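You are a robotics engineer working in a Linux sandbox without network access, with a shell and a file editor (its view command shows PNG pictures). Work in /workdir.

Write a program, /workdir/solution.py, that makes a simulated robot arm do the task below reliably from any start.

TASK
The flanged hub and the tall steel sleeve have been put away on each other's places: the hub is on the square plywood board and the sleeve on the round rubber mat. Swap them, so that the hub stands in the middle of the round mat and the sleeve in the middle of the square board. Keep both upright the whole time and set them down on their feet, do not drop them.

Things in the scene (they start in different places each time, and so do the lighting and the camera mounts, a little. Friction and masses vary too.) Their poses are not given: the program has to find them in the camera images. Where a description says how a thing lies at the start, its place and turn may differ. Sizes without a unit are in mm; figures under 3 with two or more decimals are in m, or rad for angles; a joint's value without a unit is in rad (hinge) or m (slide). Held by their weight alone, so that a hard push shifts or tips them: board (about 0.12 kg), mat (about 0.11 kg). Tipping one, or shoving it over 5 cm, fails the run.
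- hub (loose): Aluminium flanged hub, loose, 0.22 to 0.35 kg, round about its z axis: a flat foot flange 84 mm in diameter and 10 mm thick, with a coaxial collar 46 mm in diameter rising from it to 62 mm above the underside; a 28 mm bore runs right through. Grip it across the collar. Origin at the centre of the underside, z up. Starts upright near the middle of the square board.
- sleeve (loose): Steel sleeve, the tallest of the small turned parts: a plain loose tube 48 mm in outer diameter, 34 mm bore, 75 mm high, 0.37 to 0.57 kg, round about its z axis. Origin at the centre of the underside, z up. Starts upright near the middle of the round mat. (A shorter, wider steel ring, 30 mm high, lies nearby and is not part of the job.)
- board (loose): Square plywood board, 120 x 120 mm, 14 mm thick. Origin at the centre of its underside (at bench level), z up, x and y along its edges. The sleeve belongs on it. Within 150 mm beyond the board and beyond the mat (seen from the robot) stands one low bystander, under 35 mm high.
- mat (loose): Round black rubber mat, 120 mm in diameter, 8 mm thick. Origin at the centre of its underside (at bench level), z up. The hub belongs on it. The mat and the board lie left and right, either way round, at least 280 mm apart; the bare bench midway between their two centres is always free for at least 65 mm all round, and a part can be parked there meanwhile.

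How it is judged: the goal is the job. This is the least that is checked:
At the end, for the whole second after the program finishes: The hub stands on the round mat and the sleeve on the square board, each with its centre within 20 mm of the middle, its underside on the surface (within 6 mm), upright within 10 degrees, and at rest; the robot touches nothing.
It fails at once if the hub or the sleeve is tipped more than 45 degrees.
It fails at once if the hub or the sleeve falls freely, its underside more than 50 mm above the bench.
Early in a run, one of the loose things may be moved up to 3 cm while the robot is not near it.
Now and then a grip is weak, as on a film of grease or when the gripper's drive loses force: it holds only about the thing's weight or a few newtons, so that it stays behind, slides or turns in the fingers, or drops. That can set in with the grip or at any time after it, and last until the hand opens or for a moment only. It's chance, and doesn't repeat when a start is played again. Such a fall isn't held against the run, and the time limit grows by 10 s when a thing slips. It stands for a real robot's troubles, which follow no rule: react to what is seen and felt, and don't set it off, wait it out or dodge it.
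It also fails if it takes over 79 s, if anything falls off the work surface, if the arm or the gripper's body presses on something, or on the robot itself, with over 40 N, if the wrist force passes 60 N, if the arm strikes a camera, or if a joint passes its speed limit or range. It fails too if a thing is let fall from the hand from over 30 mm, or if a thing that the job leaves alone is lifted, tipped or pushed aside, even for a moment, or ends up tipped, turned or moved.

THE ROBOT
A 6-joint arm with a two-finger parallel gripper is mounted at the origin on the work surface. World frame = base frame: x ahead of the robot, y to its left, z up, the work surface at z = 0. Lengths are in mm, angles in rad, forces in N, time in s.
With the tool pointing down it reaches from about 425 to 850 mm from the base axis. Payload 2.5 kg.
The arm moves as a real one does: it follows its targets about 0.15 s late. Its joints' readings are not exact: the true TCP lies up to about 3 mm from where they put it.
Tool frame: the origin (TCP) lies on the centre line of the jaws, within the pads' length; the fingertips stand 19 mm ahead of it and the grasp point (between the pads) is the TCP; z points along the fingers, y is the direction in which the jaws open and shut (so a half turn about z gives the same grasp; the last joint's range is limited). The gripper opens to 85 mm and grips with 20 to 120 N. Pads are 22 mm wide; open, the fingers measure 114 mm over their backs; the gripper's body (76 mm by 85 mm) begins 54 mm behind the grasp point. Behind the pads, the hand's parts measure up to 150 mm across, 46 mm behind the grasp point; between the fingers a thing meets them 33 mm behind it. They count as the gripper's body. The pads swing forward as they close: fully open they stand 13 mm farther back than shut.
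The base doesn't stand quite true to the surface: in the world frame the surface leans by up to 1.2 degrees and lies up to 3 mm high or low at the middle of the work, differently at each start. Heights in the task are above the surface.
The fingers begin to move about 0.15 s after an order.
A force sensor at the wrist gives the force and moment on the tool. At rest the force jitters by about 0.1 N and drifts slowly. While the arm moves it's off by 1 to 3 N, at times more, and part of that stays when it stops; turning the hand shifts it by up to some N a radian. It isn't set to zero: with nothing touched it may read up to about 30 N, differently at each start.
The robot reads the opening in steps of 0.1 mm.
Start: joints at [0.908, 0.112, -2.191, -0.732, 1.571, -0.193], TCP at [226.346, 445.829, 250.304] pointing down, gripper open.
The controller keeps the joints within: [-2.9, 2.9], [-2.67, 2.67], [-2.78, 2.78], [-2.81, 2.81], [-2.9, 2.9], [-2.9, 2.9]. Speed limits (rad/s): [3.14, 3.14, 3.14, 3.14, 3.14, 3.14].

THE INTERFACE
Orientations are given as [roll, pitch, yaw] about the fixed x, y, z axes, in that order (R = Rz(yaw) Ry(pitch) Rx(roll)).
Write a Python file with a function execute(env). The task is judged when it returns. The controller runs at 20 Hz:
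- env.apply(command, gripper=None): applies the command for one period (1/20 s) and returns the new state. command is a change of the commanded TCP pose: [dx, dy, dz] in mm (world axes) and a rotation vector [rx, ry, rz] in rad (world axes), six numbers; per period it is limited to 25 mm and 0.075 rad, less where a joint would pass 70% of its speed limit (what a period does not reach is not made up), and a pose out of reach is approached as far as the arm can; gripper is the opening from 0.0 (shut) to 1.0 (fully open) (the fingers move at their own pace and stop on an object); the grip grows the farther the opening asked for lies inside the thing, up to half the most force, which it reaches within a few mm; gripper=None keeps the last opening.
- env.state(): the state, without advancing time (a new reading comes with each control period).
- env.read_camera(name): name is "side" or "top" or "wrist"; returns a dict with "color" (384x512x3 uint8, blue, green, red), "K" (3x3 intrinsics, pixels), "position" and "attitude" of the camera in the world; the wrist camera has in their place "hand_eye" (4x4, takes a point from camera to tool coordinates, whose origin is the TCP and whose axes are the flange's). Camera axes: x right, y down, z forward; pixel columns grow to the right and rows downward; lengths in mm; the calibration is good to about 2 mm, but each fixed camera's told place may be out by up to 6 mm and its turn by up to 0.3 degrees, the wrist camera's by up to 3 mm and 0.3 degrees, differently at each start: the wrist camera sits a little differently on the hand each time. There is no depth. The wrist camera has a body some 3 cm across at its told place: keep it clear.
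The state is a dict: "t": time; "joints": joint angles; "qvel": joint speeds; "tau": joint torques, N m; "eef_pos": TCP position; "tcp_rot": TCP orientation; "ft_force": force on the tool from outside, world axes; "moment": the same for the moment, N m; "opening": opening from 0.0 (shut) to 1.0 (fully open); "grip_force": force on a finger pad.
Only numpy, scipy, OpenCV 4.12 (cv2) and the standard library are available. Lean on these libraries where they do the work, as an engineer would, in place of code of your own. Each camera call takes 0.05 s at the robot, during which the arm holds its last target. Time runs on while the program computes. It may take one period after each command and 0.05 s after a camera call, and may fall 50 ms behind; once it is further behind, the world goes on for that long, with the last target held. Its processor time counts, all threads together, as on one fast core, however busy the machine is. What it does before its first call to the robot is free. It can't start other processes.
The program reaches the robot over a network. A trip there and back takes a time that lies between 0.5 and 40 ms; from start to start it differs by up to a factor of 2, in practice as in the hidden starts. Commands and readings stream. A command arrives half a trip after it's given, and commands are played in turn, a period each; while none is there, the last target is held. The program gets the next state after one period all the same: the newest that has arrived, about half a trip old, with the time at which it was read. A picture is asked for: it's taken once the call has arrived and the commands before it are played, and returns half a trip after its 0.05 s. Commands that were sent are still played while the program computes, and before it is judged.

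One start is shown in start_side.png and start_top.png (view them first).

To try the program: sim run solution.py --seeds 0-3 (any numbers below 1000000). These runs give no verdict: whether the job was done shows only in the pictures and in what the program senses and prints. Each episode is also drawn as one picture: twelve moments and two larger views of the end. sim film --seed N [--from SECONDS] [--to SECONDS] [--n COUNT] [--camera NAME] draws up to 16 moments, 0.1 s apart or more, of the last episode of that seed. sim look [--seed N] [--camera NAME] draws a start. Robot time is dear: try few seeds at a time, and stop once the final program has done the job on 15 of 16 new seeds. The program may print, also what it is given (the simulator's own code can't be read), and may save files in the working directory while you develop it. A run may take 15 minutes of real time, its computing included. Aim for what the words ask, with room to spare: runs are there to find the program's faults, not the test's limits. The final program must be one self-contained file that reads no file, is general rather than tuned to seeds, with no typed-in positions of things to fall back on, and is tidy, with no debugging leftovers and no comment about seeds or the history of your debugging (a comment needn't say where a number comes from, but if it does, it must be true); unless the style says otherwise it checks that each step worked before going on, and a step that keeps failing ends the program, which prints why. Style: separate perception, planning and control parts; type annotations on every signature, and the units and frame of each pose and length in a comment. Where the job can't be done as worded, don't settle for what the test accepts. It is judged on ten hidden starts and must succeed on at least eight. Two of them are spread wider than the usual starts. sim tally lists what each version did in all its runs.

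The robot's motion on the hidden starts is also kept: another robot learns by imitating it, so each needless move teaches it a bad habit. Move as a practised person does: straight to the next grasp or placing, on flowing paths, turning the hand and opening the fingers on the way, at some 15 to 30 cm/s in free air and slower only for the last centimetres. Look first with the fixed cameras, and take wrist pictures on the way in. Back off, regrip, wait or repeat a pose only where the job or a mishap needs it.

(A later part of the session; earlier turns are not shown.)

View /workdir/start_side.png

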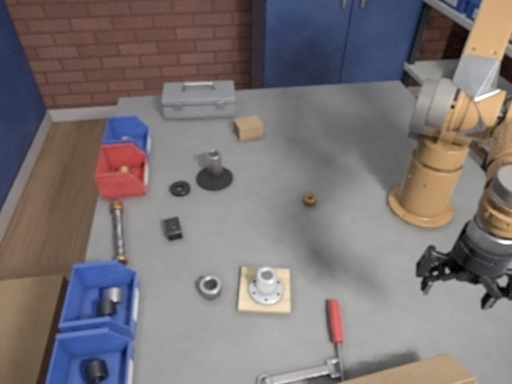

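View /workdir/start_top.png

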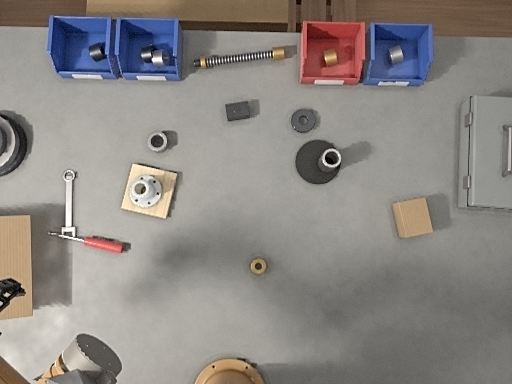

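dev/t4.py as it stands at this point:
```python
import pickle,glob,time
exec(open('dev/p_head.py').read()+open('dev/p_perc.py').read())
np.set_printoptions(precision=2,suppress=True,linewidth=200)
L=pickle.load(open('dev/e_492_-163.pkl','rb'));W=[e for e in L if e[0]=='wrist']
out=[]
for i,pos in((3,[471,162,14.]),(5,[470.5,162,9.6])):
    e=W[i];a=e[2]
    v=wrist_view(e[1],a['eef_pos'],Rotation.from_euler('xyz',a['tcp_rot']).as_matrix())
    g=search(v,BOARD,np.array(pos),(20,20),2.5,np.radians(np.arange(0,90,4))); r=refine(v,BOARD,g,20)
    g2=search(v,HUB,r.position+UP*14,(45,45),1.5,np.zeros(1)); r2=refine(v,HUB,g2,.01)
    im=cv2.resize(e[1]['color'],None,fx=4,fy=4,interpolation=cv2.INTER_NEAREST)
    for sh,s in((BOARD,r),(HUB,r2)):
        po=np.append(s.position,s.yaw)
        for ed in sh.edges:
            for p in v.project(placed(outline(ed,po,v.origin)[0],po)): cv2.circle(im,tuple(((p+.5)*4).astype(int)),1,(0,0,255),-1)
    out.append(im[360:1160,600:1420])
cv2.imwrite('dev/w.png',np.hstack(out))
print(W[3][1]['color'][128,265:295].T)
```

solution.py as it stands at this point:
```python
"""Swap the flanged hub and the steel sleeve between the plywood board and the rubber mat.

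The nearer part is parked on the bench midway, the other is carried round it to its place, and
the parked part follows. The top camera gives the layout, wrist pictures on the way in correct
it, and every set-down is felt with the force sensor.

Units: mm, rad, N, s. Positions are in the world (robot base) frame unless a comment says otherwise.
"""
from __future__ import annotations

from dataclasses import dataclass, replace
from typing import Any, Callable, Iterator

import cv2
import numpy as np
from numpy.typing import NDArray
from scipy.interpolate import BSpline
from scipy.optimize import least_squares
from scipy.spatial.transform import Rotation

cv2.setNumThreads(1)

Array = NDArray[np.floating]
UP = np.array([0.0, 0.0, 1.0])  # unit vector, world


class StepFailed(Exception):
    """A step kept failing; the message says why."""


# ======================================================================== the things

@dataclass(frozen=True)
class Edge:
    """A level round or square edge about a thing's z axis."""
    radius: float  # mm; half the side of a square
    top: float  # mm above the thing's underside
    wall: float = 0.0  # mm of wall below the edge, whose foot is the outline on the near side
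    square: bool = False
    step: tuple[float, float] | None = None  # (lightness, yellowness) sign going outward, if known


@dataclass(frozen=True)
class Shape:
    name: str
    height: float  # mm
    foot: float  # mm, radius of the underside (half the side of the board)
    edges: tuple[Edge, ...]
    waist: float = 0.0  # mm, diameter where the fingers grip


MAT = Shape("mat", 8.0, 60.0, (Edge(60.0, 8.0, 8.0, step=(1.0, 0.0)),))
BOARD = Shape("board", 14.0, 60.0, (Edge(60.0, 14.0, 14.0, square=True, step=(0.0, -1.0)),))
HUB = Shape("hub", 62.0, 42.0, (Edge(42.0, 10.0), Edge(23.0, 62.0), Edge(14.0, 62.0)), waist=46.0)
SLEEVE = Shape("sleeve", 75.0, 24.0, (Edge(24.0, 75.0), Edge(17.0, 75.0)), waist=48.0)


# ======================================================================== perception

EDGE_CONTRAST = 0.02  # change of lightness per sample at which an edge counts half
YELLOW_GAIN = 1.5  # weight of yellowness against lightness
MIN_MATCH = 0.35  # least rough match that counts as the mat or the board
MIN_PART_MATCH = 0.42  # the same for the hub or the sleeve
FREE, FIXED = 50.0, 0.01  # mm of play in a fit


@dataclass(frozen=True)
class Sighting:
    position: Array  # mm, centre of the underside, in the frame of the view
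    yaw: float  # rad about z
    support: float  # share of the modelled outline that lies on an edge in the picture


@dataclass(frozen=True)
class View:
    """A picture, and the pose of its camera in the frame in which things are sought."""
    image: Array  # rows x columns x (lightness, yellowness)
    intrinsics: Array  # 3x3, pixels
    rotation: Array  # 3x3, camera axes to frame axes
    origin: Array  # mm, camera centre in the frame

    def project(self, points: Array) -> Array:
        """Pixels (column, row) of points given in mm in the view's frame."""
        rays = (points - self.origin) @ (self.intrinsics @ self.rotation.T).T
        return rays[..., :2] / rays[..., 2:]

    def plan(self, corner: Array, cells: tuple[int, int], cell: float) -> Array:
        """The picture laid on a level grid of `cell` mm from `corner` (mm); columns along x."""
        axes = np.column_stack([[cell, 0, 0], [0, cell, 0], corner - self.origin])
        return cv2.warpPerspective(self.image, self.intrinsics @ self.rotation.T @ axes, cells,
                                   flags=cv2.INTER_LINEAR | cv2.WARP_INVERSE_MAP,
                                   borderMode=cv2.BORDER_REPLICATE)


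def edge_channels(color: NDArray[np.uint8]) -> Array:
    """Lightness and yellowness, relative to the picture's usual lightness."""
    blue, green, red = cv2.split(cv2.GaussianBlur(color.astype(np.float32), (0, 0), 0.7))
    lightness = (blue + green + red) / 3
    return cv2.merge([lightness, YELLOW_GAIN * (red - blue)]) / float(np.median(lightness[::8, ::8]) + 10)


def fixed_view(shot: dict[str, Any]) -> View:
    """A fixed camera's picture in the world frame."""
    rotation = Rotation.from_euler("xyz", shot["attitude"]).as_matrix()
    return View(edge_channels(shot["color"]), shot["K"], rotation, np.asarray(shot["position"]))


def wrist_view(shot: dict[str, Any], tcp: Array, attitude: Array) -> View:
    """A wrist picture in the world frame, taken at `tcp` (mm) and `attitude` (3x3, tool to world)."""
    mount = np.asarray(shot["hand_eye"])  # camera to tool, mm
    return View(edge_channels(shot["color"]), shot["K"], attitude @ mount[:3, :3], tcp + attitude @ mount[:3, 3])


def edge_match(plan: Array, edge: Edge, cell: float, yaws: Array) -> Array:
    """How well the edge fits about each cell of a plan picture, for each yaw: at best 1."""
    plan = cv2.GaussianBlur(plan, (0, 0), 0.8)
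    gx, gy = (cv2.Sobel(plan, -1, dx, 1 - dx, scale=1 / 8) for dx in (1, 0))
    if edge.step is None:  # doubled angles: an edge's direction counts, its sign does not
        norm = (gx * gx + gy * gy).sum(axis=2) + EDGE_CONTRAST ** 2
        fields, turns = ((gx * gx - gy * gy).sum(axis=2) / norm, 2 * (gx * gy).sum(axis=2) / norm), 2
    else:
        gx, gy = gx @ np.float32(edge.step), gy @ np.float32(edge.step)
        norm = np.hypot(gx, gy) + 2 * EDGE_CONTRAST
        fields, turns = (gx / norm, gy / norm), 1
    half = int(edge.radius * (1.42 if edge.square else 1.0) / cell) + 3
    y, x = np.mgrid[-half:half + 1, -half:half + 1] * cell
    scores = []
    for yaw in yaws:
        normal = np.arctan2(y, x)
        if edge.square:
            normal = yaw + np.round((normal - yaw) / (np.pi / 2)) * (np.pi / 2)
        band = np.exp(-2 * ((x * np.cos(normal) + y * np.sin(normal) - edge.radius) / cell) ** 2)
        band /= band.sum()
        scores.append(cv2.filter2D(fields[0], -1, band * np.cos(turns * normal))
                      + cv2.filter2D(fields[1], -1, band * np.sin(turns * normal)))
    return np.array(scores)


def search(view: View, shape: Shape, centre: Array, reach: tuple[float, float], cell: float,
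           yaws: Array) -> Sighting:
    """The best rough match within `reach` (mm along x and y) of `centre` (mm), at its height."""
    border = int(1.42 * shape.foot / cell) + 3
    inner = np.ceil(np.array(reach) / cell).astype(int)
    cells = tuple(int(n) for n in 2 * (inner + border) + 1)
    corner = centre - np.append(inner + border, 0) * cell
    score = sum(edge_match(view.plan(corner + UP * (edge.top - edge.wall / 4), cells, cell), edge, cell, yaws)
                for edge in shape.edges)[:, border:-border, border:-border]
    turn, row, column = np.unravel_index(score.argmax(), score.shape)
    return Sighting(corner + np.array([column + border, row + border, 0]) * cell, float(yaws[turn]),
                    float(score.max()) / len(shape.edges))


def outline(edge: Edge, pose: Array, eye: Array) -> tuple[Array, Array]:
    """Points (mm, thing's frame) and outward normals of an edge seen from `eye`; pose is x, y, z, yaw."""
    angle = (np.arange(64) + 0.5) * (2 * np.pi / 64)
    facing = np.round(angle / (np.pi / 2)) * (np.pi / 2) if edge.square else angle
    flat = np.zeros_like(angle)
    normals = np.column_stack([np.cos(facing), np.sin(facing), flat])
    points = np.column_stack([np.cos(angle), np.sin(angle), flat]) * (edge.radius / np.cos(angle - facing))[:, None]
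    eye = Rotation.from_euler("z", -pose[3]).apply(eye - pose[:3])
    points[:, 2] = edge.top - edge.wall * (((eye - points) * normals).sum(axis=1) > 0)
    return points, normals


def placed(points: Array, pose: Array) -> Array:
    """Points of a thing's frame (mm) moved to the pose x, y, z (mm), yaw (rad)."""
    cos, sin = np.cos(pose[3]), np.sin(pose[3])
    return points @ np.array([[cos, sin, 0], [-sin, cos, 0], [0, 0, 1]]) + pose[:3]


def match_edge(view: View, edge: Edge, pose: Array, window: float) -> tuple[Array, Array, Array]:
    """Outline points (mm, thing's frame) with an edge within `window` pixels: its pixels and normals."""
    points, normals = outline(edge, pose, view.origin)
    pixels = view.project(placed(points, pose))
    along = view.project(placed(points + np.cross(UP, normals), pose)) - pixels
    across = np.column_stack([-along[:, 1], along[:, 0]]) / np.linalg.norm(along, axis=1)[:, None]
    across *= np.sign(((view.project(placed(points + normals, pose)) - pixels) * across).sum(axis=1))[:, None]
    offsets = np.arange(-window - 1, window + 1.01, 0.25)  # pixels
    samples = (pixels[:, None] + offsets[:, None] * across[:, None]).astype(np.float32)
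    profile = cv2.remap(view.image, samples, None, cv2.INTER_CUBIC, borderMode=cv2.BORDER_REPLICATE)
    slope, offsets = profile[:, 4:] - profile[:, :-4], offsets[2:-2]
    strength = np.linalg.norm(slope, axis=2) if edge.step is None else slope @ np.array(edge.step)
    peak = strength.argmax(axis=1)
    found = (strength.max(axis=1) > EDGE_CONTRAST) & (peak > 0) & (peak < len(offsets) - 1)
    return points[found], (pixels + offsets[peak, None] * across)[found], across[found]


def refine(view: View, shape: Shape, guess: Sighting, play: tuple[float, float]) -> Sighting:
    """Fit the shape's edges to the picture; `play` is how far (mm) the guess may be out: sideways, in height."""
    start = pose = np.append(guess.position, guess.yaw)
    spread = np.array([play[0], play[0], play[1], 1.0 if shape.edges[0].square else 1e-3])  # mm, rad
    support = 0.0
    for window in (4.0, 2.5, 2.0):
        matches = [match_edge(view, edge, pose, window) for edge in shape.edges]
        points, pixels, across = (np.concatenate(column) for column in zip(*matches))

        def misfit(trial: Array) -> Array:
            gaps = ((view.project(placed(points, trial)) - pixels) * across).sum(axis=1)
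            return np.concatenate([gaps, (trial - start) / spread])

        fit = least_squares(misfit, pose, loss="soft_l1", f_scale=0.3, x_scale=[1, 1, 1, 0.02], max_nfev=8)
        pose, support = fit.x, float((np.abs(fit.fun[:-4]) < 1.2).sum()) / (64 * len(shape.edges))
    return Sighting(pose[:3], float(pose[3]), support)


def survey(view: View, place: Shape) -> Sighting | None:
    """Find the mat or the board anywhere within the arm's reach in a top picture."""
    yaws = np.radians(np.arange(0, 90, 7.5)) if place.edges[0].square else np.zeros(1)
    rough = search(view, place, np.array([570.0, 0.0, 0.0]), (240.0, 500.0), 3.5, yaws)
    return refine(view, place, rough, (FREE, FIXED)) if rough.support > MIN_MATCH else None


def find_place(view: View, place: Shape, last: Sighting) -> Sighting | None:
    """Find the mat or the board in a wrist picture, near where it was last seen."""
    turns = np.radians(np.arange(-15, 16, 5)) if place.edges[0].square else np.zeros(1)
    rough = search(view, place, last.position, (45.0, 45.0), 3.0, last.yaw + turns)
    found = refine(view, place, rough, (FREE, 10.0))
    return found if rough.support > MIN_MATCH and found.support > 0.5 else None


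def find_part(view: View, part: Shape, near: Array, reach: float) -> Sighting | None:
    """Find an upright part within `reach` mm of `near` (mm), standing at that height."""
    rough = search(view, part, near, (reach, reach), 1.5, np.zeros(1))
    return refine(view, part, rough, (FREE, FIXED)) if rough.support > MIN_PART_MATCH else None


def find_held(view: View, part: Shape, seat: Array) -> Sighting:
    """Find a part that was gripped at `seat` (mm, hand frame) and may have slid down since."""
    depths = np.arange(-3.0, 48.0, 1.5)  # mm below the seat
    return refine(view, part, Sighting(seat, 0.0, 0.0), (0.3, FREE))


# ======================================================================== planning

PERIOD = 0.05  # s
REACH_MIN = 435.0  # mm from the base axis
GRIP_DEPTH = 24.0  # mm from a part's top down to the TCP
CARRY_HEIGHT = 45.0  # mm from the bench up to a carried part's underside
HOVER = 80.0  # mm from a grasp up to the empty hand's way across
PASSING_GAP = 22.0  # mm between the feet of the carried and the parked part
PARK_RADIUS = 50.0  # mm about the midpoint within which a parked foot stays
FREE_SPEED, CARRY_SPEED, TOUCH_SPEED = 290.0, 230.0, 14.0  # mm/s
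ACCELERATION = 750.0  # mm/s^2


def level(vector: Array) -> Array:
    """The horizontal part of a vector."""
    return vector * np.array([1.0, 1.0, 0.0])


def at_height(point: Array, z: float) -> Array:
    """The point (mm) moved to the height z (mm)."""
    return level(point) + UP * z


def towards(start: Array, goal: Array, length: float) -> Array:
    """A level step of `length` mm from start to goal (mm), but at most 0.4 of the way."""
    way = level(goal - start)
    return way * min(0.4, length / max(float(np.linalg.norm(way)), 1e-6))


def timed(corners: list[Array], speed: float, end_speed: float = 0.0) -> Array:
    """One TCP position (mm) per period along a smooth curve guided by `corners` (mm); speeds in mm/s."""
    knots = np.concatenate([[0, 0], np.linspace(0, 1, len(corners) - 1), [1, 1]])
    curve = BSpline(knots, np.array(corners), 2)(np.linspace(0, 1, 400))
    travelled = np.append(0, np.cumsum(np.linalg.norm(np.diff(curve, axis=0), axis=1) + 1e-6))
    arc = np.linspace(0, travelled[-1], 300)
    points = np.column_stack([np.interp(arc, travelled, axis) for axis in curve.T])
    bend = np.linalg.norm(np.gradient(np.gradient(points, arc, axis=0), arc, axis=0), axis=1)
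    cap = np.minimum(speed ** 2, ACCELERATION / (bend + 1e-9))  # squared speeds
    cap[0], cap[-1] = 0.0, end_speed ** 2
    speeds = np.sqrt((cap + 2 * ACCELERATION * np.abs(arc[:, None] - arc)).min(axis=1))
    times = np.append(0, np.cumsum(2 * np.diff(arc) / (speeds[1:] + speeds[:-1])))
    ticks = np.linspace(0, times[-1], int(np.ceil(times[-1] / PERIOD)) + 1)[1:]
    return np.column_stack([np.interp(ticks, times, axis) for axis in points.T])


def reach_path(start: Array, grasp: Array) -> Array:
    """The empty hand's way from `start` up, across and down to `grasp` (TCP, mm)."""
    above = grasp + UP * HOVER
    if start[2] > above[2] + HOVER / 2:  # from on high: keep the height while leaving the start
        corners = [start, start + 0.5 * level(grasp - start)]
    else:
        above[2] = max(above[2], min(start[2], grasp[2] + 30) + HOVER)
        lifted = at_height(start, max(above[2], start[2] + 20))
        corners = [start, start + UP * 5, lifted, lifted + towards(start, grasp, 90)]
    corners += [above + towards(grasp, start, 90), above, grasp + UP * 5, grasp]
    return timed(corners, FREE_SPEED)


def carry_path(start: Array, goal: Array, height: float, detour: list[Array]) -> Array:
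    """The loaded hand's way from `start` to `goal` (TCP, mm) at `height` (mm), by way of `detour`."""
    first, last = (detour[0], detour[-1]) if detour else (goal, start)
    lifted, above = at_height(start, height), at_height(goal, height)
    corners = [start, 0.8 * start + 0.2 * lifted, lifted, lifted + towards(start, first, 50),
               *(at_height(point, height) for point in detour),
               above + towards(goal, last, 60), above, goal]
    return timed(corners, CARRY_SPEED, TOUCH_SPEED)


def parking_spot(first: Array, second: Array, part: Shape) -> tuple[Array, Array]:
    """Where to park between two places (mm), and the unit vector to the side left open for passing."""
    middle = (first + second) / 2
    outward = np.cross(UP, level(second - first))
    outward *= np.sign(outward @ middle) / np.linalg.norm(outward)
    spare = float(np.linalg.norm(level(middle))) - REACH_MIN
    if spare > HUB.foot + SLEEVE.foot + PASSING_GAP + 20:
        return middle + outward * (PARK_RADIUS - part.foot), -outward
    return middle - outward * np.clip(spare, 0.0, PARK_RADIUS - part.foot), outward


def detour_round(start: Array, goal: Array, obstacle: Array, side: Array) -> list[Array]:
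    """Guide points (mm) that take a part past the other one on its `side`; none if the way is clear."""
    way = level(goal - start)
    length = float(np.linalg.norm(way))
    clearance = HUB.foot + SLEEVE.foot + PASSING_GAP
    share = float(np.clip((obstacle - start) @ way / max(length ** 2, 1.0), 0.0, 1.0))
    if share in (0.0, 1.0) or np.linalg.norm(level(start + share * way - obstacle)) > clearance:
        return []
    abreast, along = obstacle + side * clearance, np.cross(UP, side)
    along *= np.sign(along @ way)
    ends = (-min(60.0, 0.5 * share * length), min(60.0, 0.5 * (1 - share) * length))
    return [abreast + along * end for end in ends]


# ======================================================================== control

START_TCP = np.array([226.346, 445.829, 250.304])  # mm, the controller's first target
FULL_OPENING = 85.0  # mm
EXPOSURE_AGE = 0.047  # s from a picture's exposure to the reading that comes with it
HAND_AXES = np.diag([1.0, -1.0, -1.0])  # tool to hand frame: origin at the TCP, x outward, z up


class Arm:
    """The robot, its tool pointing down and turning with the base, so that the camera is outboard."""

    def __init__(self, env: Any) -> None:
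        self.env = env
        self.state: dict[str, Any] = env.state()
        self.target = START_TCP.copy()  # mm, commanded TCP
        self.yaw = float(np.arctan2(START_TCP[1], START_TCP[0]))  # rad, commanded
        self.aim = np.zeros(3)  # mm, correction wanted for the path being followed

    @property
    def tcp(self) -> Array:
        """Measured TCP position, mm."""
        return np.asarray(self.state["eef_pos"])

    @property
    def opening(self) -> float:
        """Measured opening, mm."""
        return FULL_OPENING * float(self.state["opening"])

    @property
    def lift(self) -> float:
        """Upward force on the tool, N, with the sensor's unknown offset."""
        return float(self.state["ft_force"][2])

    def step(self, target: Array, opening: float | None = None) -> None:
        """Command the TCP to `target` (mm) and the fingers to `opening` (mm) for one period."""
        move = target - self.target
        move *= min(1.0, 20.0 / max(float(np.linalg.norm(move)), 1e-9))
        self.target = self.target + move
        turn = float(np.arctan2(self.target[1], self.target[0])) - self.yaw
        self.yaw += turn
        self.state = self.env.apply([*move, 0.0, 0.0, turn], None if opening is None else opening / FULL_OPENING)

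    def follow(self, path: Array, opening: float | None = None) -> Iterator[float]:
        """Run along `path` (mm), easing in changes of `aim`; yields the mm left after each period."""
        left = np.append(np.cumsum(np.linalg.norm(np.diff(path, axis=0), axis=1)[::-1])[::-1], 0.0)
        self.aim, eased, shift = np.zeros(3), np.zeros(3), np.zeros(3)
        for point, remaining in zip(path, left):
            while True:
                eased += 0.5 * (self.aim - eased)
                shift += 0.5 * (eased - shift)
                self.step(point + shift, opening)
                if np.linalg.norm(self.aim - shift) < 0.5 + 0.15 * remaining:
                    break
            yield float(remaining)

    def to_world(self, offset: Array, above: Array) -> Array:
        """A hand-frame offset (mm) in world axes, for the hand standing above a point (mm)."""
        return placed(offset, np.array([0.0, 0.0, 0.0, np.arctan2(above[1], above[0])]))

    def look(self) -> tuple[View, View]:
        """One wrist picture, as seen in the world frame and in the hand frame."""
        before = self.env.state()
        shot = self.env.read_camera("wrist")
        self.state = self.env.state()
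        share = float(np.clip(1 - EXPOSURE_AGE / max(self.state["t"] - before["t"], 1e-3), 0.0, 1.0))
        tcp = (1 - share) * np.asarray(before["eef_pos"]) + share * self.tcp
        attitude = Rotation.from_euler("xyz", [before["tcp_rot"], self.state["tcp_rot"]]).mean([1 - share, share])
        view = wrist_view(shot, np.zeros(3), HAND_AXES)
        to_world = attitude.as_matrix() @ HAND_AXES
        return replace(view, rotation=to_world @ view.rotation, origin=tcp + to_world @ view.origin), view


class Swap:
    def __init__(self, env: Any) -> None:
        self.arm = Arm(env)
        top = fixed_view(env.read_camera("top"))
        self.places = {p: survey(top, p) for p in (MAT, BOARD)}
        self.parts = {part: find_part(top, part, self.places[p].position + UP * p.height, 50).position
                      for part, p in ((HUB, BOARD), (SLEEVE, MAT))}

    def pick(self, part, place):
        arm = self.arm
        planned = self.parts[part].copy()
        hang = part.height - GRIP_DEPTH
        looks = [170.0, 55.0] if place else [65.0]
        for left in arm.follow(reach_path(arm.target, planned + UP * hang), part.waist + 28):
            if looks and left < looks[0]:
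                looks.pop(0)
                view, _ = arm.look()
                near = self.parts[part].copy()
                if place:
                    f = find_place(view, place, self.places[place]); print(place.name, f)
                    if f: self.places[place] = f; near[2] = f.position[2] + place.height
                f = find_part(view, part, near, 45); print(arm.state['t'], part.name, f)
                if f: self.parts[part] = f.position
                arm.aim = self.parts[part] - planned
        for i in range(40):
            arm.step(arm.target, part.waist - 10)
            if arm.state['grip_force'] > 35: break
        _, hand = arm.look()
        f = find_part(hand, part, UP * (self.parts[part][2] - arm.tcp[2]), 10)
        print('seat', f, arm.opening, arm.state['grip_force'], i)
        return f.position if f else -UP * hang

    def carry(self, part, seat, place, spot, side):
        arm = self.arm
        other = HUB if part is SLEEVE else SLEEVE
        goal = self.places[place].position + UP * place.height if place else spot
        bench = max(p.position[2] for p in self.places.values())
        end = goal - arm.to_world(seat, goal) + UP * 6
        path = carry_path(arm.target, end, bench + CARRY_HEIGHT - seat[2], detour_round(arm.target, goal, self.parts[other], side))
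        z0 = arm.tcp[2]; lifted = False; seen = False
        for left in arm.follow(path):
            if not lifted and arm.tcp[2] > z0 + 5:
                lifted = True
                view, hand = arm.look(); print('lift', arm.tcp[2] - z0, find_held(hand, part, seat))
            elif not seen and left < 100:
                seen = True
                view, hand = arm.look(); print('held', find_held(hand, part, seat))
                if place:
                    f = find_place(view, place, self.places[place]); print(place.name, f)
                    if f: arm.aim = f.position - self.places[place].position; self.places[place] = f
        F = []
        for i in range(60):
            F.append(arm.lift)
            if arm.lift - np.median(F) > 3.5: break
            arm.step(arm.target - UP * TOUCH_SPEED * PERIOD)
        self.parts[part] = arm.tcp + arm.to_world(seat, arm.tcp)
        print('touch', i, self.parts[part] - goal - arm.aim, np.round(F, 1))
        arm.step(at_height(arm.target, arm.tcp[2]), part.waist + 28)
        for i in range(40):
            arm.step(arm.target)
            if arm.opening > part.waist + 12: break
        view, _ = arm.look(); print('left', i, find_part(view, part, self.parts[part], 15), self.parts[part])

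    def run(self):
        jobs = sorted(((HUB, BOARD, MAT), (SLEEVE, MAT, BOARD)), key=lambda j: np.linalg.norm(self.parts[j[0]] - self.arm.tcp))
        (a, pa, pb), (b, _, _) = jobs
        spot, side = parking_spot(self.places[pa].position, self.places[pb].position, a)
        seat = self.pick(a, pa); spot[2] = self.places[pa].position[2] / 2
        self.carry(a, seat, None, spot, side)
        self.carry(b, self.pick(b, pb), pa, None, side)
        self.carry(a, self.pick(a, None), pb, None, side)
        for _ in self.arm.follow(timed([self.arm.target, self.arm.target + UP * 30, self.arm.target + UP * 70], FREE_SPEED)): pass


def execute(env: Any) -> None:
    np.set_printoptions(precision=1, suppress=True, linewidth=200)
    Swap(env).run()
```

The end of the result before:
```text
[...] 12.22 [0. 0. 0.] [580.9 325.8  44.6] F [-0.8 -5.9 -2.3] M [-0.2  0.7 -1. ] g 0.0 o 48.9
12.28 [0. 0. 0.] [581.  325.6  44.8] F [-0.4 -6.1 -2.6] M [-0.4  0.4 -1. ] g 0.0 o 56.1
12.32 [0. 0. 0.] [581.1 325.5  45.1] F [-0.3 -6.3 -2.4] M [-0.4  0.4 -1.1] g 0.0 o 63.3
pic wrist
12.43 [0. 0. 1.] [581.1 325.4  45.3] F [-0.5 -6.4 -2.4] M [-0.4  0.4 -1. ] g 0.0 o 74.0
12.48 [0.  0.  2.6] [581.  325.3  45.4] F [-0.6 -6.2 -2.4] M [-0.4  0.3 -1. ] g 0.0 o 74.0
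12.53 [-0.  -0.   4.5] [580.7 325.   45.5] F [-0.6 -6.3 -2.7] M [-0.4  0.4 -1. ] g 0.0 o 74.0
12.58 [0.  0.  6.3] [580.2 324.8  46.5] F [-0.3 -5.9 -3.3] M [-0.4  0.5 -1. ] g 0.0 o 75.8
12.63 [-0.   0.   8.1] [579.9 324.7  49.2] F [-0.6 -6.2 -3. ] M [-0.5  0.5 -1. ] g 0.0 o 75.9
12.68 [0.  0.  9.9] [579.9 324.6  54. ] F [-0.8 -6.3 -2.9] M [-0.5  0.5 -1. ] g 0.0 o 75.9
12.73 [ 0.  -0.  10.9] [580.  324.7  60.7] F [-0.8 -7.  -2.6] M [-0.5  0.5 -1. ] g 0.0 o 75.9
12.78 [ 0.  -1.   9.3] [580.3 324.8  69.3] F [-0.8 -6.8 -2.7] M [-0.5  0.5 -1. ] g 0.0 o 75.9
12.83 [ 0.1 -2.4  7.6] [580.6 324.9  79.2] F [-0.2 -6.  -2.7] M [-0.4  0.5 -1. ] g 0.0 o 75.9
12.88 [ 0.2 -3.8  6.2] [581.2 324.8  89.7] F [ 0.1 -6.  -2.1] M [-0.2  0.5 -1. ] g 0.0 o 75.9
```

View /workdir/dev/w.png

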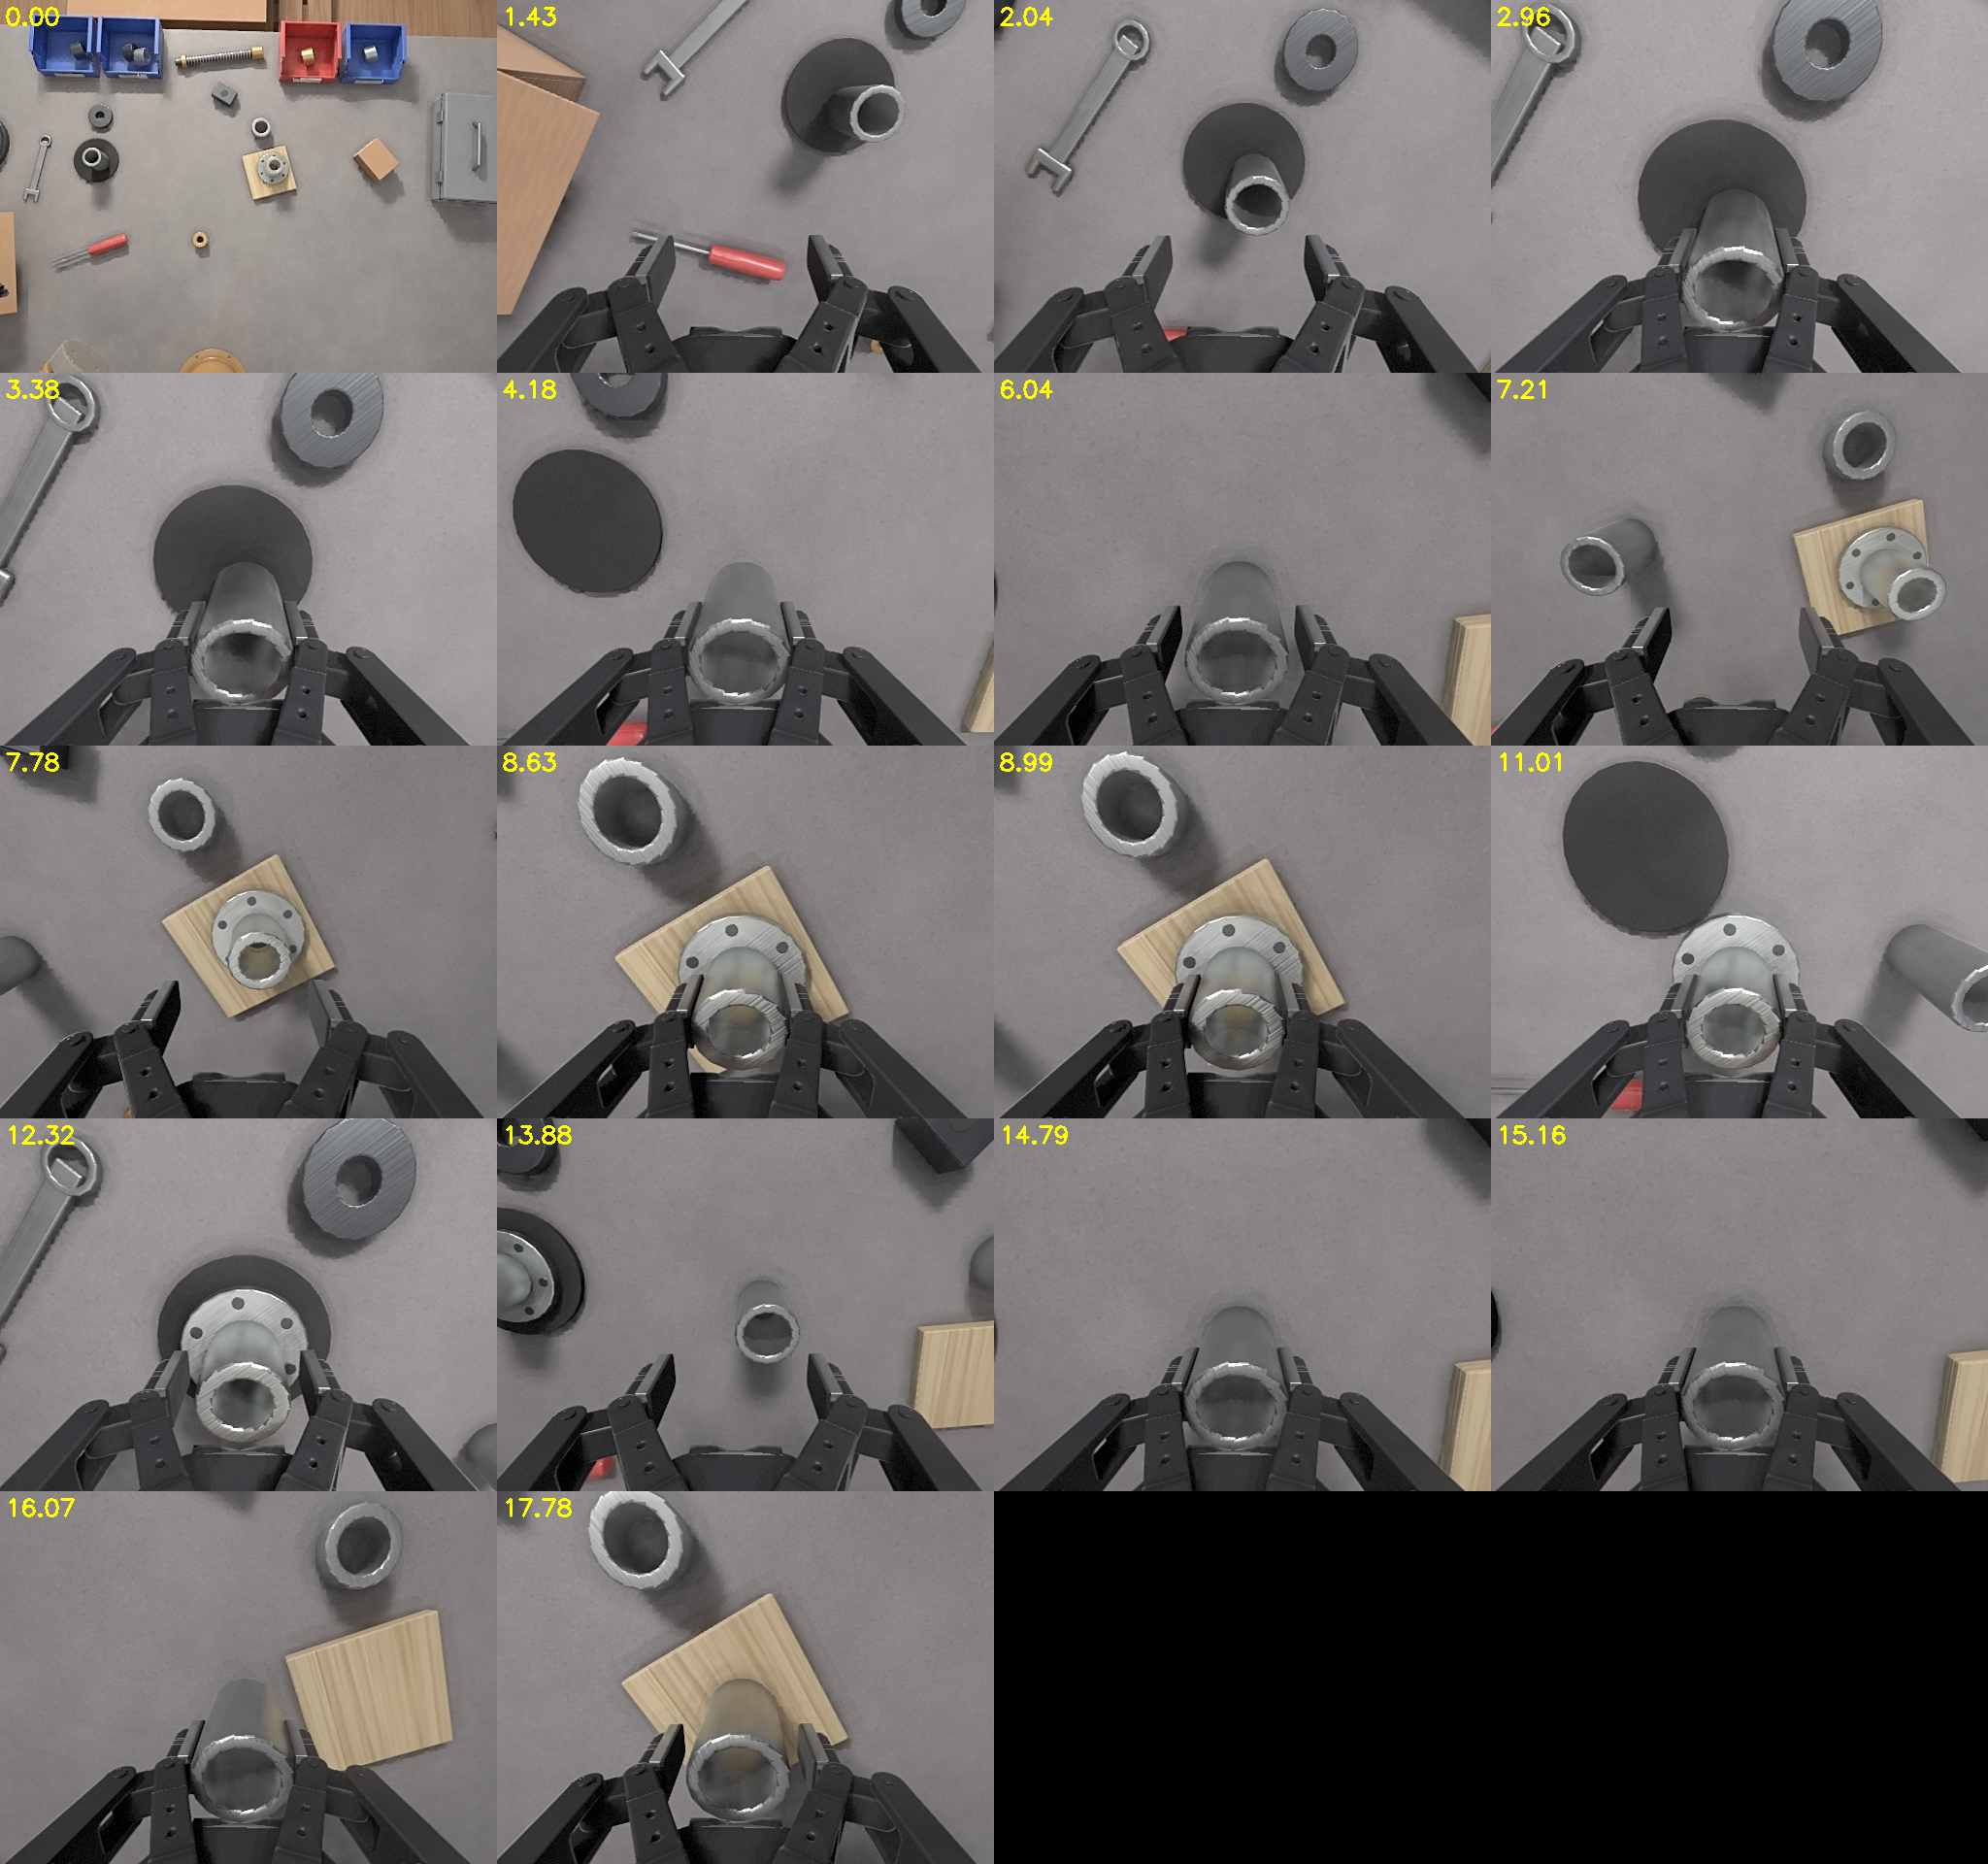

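```bash
cd /workdir; cat > dev/lib.py <<'E'
import pickle,glob,time,sys
exec(open('/workdir/solution.py').read())
np.set_printoptions(precision=2,suppress=True,linewidth=200)
class Fake:
    def __init__(s,e): s.e=e; s.i=2
    def state(s): return s.e[s.i]
    def read_camera(s,n): s.i=3; return s.e[1]
def views(e): return Arm(Fake(e)).look()
def pics(f): return [e for e in pickle.load(open(f,'rb')) if e[0]=='wrist']
def draw(e,v,items,k=2):
    im=cv2.resize(e[1]['color'],None,fx=k,fy=k,interpolation=cv2.INTER_CUBIC)
    for sh,s,col in items:
        po=np.append(s.position,s.yaw)
        for ed in sh.edges:
            for p in v.project(placed(outline(ed,po,v.origin)[0],po)): cv2.circle(im,tuple(((p+.5)*k).astype(int)),1,col,-1)
    return im
E
cat > dev/t5.py <<'E'
exec(open('dev/lib.py').read())
W=pics('dev/logs/1799221393_6416.pkl');out=[]
for i in (0,1,4,10):
    v,h=views(W[i])
    g=search(v,MAT,np.array([578,326,-5.]),(45,45),3,np.zeros(1)); r=refine(v,MAT,g,(50,10)); r2=refine(v,MAT,r,(50,10)); print(g,r,r2,sep='\n')
    out.append(draw(W[i],v,[(MAT,g,(0,255,0)),(MAT,r,(0,0,255))]))
cv2.imwrite('dev/w.png',np.vstack([np.hstack(out[:2]),np.hstack(out[2:])]))
E
python3 dev/t5.py
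```

View /workdir/dev/w.png

```text
Sighting(position=array([578., 329.,  -5.]), yaw=0.0, support=0.6503916382789612)
Sighting(position=array([579.78, 326.73,  -6.81]), yaw=2.8603351193633847e-09, support=0.734375)
Sighting(position=array([579.74, 326.75,  -6.84]), yaw=6.611491481327526e-09, support=0.734375)
Sighting(position=array([578., 326.,  -5.]), yaw=0.0, support=0.6776565313339233)
Sighting(position=array([579.04, 326.38,  -6.54]), yaw=-1.5934094257927542e-09, support=0.734375)
Sighting(position=array([579.03, 326.39,  -6.53]), yaw=-6.093694757113403e-09, support=0.75)
Sighting(position=array([575., 326.,  -5.]), yaw=0.0, support=0.7203214168548584)
Sighting(position=array([577.54, 327.49,  -4.22]), yaw=1.1447041095817155e-07, support=0.859375)
Sighting(position=array([577.55, 327.39,  -4.14]), yaw=1.1474158660946502e-07, support=0.90625)
Sighting(position=array([578., 329.,  -5.]), yaw=0.0, support=0.7181428670883179)
Sighting(position=array([578.95, 329.76,  -3.7 ]), yaw=-1.5414816896747274e-09, support=0.890625)
Sighting(position=array([578.95, 329.8 ,  -3.73]), yaw=1.4406874796300404e-09, support=0.875)
```

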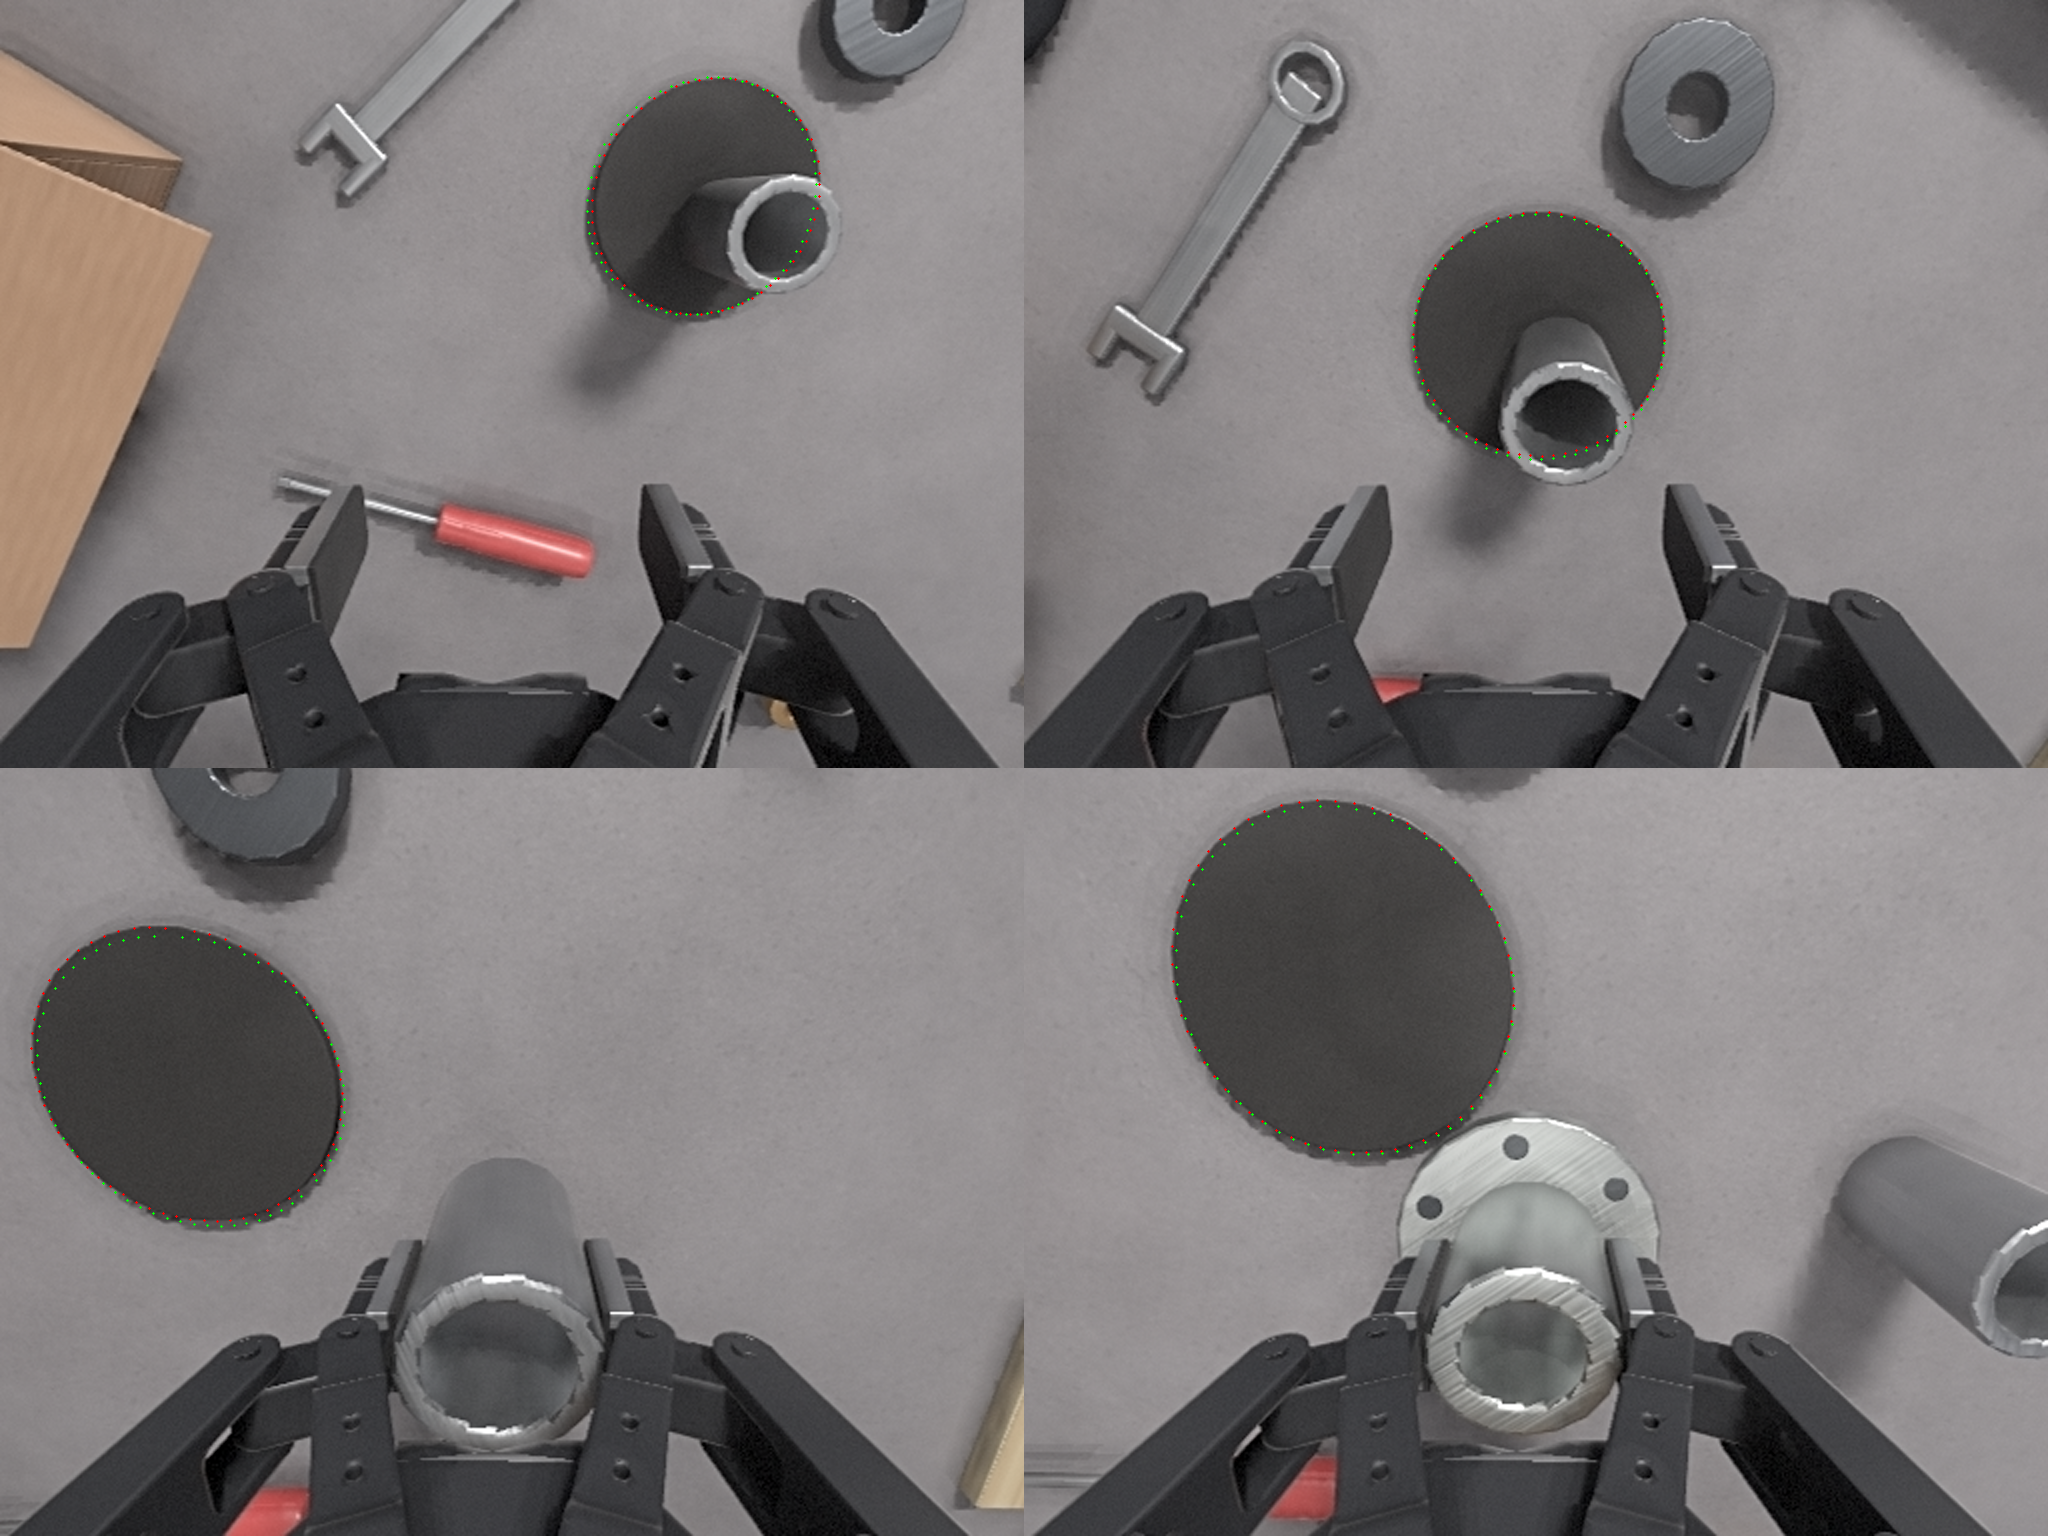

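```bash
cd /workdir; python3 - <<'E'
p=open('dev/p_perc.py').read()
i=p.index('def refine(')
p=p[:i]+'''def refine(view: View, shape: Shape, guess: Sighting, height_play: float) -> Sighting:
    """Fit the shape's edges to the picture; the guessed height may be out by `height_play` mm."""
    start = pose = np.append(guess.position, guess.yaw)
    stiffness = np.diag([1e-3, 1e-3, 1 / height_play, 1e-3 if shape.edges[0].square else 1e3])  # pixels per mm, rad
    for window in (5.0, 3.0, 2.5):  # pixels
        matches = [match_edge(view, edge, pose, window) for edge in shape.edges]
        points, pixels, across = (np.concatenate(column) for column in zip(*matches))
        gaps, *nudged = (((view.project(placed(points, trial)) - pixels) * across).sum(axis=1)
                         for trial in (pose, *(pose + 1e-3 * np.eye(4))))
        slopes = (np.array(nudged) - gaps).T / 1e-3
        change = np.zeros(4)
        for scale in (window, 2.0, 1.0, 0.7, 0.7):  # pixels; reweighting sheds hidden stretches and shadows
            weights = 1 / (1 + ((gaps + slopes @ change) / scale) ** 2)
            change = np.linalg.lstsq(np.vstack([slopes * weights[:, None], stiffness]),
                                     np.append(-gaps * weights, stiffness @ (start - pose)), rcond=None)[0]
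        pose = pose + change
    return Sighting(pose[:3], float(pose[3]), guess.match)


def survey(view: View, place: Shape) -> Sighting | None:
    """Find the mat or the board in a top picture, anywhere on the bench ahead of the robot."""
    yaws = np.radians(np.arange(0, 90, 7.5)) if place.edges[0].square else np.zeros(1)
    rough = search(view, place, *SURVEY_AREA, 3.5, yaws)
    return refine(view, place, rough, KNOWN_HEIGHT) if rough.match > MIN_PLACE_MATCH else None


def find_place(view: View, place: Shape, last: Sighting) -> Sighting | None:
    """Find the mat or the board in a wrist picture, near where it was last seen."""
    turns = np.radians(np.arange(-15, 16, 5)) if place.edges[0].square else np.zeros(1)
    rough = search(view, place, last.position, (48.0, 48.0), 3.0, last.yaw + turns)
    return refine(view, place, rough, 10.0) if rough.match > MIN_PLACE_MATCH else None


def find_part(view: View, part: Shape, near: Array, reach: float) -> Sighting | None:
    """Find an upright part within `reach` mm of `near` (mm), standing at that height."""
    rough = search(view, part, near, (reach, reach), 1.5, np.zeros(1))
    return refine(view, part, rough, KNOWN_HEIGHT) if rough.match > MIN_PART_MATCH else None


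def find_sink(view: View, part: Shape, seat: Array) -> float | None:
    """How far (mm) a part gripped with its underside at `seat` (mm, hand frame) has slid down since."""
    sinks = np.arange(-6.0, 46.0, 0.5)
    match = np.zeros_like(sinks)
    for edge in part.edges:
        points, normals = outline(edge, np.append(seat, 0.0), view.origin)
        points = points + seat - sinks[:, None, None] * UP
        across, along = (((view.sample(view.project(points + way)) - view.sample(view.project(points - way))) ** 2)
                         .sum(axis=2) for way in (0.7 * normals, 0.7 * np.cross(UP, normals)))
        match += ((across - along) / (across + along + (2 * EDGE_CONTRAST) ** 2)).mean(axis=1) / len(part.edges)
    global LASTM; LASTM = match.max()
    return float(sinks[match.argmax()]) if match.max() > MIN_HELD_MATCH else None


def is_bare(view: View, centre: Array, radius: float) -> bool:
    """Whether the picture shows no edge within `radius` mm of a point (mm) on the bench."""
    cell, half = 2.5, int(radius / 2.5) + 1
    plan = view.plan(centre - np.array([half, half, 0]) * cell, (2 * half + 1, 2 * half + 1), cell)
    slope = np.sqrt(sum(np.square(g) for g in np.gradient(plan, axis=(0, 1))).sum(axis=2))
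    within = np.hypot(*np.mgrid[-half:half + 1, -half:half + 1]) * cell <= radius
    return bool(slope[within].max() < 3 * EDGE_CONTRAST)
'''
p=p.replace('''MIN_MATCH = 0.35  # least rough match that counts as the mat or the board
MIN_PART_MATCH = 0.42  # the same for the hub or the sleeve
FREE, FIXED = 50.0, 0.01  # mm of play in a fit
''','''MIN_PLACE_MATCH, MIN_PART_MATCH, MIN_HELD_MATCH = 0.35, 0.42, 0.25  # least edge match that counts as found
KNOWN_HEIGHT = 0.001  # mm of play in a fit whose height is given
SURVEY_AREA = np.array([570.0, 0.0, 0.0]), (240.0, 500.0)  # mm: centre, and half extent along x and y
''')
p=p.replace("    support: float  # share of the modelled outline that lies on an edge in the picture","    match: float  # how well the modelled edges lie on the picture's, at best 1")
p=p.replace('''    def plan(self''','''    def sample(self, pixels: Array) -> Array:
        """The picture's channels at a two-dimensional array of pixels (column, row)."""
        return cv2.remap(self.image, pixels.astype(np.float32), None, cv2.INTER_CUBIC,
                         borderMode=cv2.BORDER_REPLICATE)

    def plan(self''')
p=p.replace('''    samples = (pixels[:, None] + offsets[:, None] * across[:, None]).astype(np.float32)
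    profile = cv2.remap(view.image, samples, None, cv2.INTER_CUBIC, borderMode=cv2.BORDER_REPLICATE)
''','''    profile = view.sample(pixels[:, None] + offsets[:, None] * across[:, None])
''')
open('dev/p_perc.py','w').write(p)
E
sed -i '/import least_squares/d' dev/p_head.py
cat dev/p_head.py dev/p_perc.py dev/p_rest.py > solution.py
cat > dev/t6.py <<'E'
exec(open('dev/lib.py').read())
A=pics('dev/logs/1799221401_6414.pkl');B=pics('dev/logs/1799221393_6416.pkl')
for W,sh,ii,z in((A,HUB,[2,3,4,5,14,15,16,17],-39.6),(A,SLEEVE,[8,9,10,11],-52.3),(B,SLEEVE,[2,3,4,5,13,14,15,16],-52.3),(B,HUB,[8,9,10,11],-39.5)):
  if W is A and sh is HUB: ii=[2,3,4,5,13,14,15,16]
  for nm,s in (('nom',sh),('ch',replace(sh,edges=tuple(replace(e,radius=e.radius+d,top=e.top+dz) for e,d,dz in zip(sh.edges,(-.5,-1,.7) if sh is HUB else (-.8,.5),(-.5,-.5,-.5)))))):
    o=[]
    for k,i in enumerate(ii):
        v,h=views(W[i])
        g=search(h,s,UP*z,(10,10),1.5,np.zeros(1))
        if k%4==0: seat=refine(h,s,g,.001).position; o.append(seat)
        o.append((round(g.match,2),find_sink(h,s,seat),round(float(LASTM),2)))
    print(sh.name,nm,*o)
for W,ii in ((B,(0,1,4,10)),(A,(6,7,15,16))):
  last=Sighting(np.array([575,327,0.] if W is B else [492,-163,0.]),0,0)
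  for i in ii: print(find_place(views(W[i])[0],MAT,last))
for W,ii in ((B,(6,7,15,16)),(A,(0,1,4,10,12))):
  last=Sighting(np.array([551,-133,0.] if W is B else [471,162,0.]),.3 if W is B else 1.26,0)
  for i in ii: print(find_place(views(W[i])[0],BOARD,last))
E
python3 dev/t6.py
```

```text
hub nom [ -2.3   -1.24 -39.6 ] (0.52, 0.5, 0.6) (0.52, 0.5, 0.57) (0.44, 0.5, 0.5) (0.52, 5.5, 0.57) [ -1.48  -2.18 -39.6 ] (0.45, 2.5, 0.53) (0.41, 10.0, 0.48) (0.22, None, 0.1) (0.2, None, 0.12)
hub ch [ -2.73  -2.   -39.6 ] (0.53, -1.0, 0.57) (0.53, -1.0, 0.56) (0.47, -1.0, 0.5) (0.6, 5.5, 0.57) [ -0.91  -1.99 -39.6 ] (0.52, 0.0, 0.56) (0.43, 8.0, 0.54) (0.23, None, 0.13) (0.18, None, 0.1)
sleeve nom [ -2.62  -1.79 -52.3 ] (0.54, 0.5, 0.55) (0.54, 0.5, 0.57) (0.43, 0.5, 0.48) (0.61, -0.5, 0.61)
sleeve ch [ -2.28  -1.5  -52.3 ] (0.54, -1.0, 0.62) (0.55, -1.0, 0.66) (0.44, -1.0, 0.58) (0.56, -1.0, 0.56)
sleeve nom [ -3.37   0.16 -52.3 ] (0.7, 1.0, 0.54) (0.69, -0.5, 0.53) (0.7, 0.5, 0.52) (0.75, 1.5, 0.52) [ -2.15   2.44 -52.3 ] (0.74, 0.5, 0.53) (0.74, 0.5, 0.52) (0.71, -0.5, 0.54) (0.74, 0.0, 0.6)
sleeve ch [ -3.84   0.48 -52.3 ] (0.7, -0.5, 0.6) (0.69, -0.5, 0.58) (0.73, 0.0, 0.52) (0.77, 1.0, 0.6) [ -2.09   1.39 -52.3 ] (0.76, -0.5, 0.64) (0.76, -0.5, 0.64) (0.7, -0.5, 0.58) (0.73, 0.0, 0.57)
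hub nom [ -0.69   2.   -39.5 ] (0.55, 0.5, 0.54) (0.57, 0.5, 0.54) (0.58, 1.5, 0.44) (0.64, 0.5, 0.44)
hub ch [ -1.27   1.68 -39.5 ] (0.57, 0.0, 0.54) (0.57, 0.0, 0.54) (0.61, 0.5, 0.52) (0.69, 1.0, 0.62)
Sighting(position=array([579.73, 326.73,  -6.75]), yaw=1.0420138282844889e-08, match=0.6738854646682739)
Sighting(position=array([579.04, 326.43,  -6.63]), yaw=8.421010019227737e-09, match=0.6913485527038574)
Sighting(position=array([577.52, 327.47,  -4.25]), yaw=2.8657638477286615e-09, match=0.7827054262161255)
Sighting(position=array([578.95, 329.8 ,  -3.76]), yaw=3.4567788664738803e-09, match=0.77274090051651)
Sighting(position=array([ 492.18, -163.24,   -4.  ]), yaw=3.045793599821776e-09, match=0.6814525127410889)
Sighting(position=array([ 491.58, -161.73,   -2.38]), yaw=2.6075270891272774e-09, match=0.7712984681129456)
Sighting(position=array([ 491.91, -161.95,   -2.9 ]), yaw=1.0251476693973686e-09, match=0.7752176523208618)
Sighting(position=array([ 491.01, -161.56,   -0.68]), yaw=-4.505537519596304e-10, match=0.5848588347434998)
Sighting(position=array([ 554.72, -141.36,   -3.05]), yaw=0.2728796355013702, match=0.5138256549835205)
Sighting(position=array([ 556.1 , -137.31,   -1.97]), yaw=0.2760848188640105, match=0.7342854738235474)
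Sighting(position=array([ 555.06, -138.33,   -3.44]), yaw=0.2801509234634973, match=0.7169303894042969)
Sighting(position=array([ 555.72, -137.02,   -2.33]), yaw=0.2772026073155039, match=0.5186566710472107)
Sighting(position=array([469.77, 160.14,   1.22]), yaw=1.2804717929328888, match=0.6653138995170593)
Sighting(position=array([469.11, 161.71,   4.16]), yaw=1.289131055795367, match=0.6729106903076172)
Sighting(position=array([467.08, 163.21,   4.16]), yaw=1.2882237707684876, match=0.48924699425697327)
Sighting(position=array([466.22, 162.07,   4.9 ]), yaw=1.2925338655693732, match=0.3647485077381134)
Sighting(position=array([466.34, 163.8 ,   2.91]), yaw=1.2972838430367473, match=0.5172613859176636)
```

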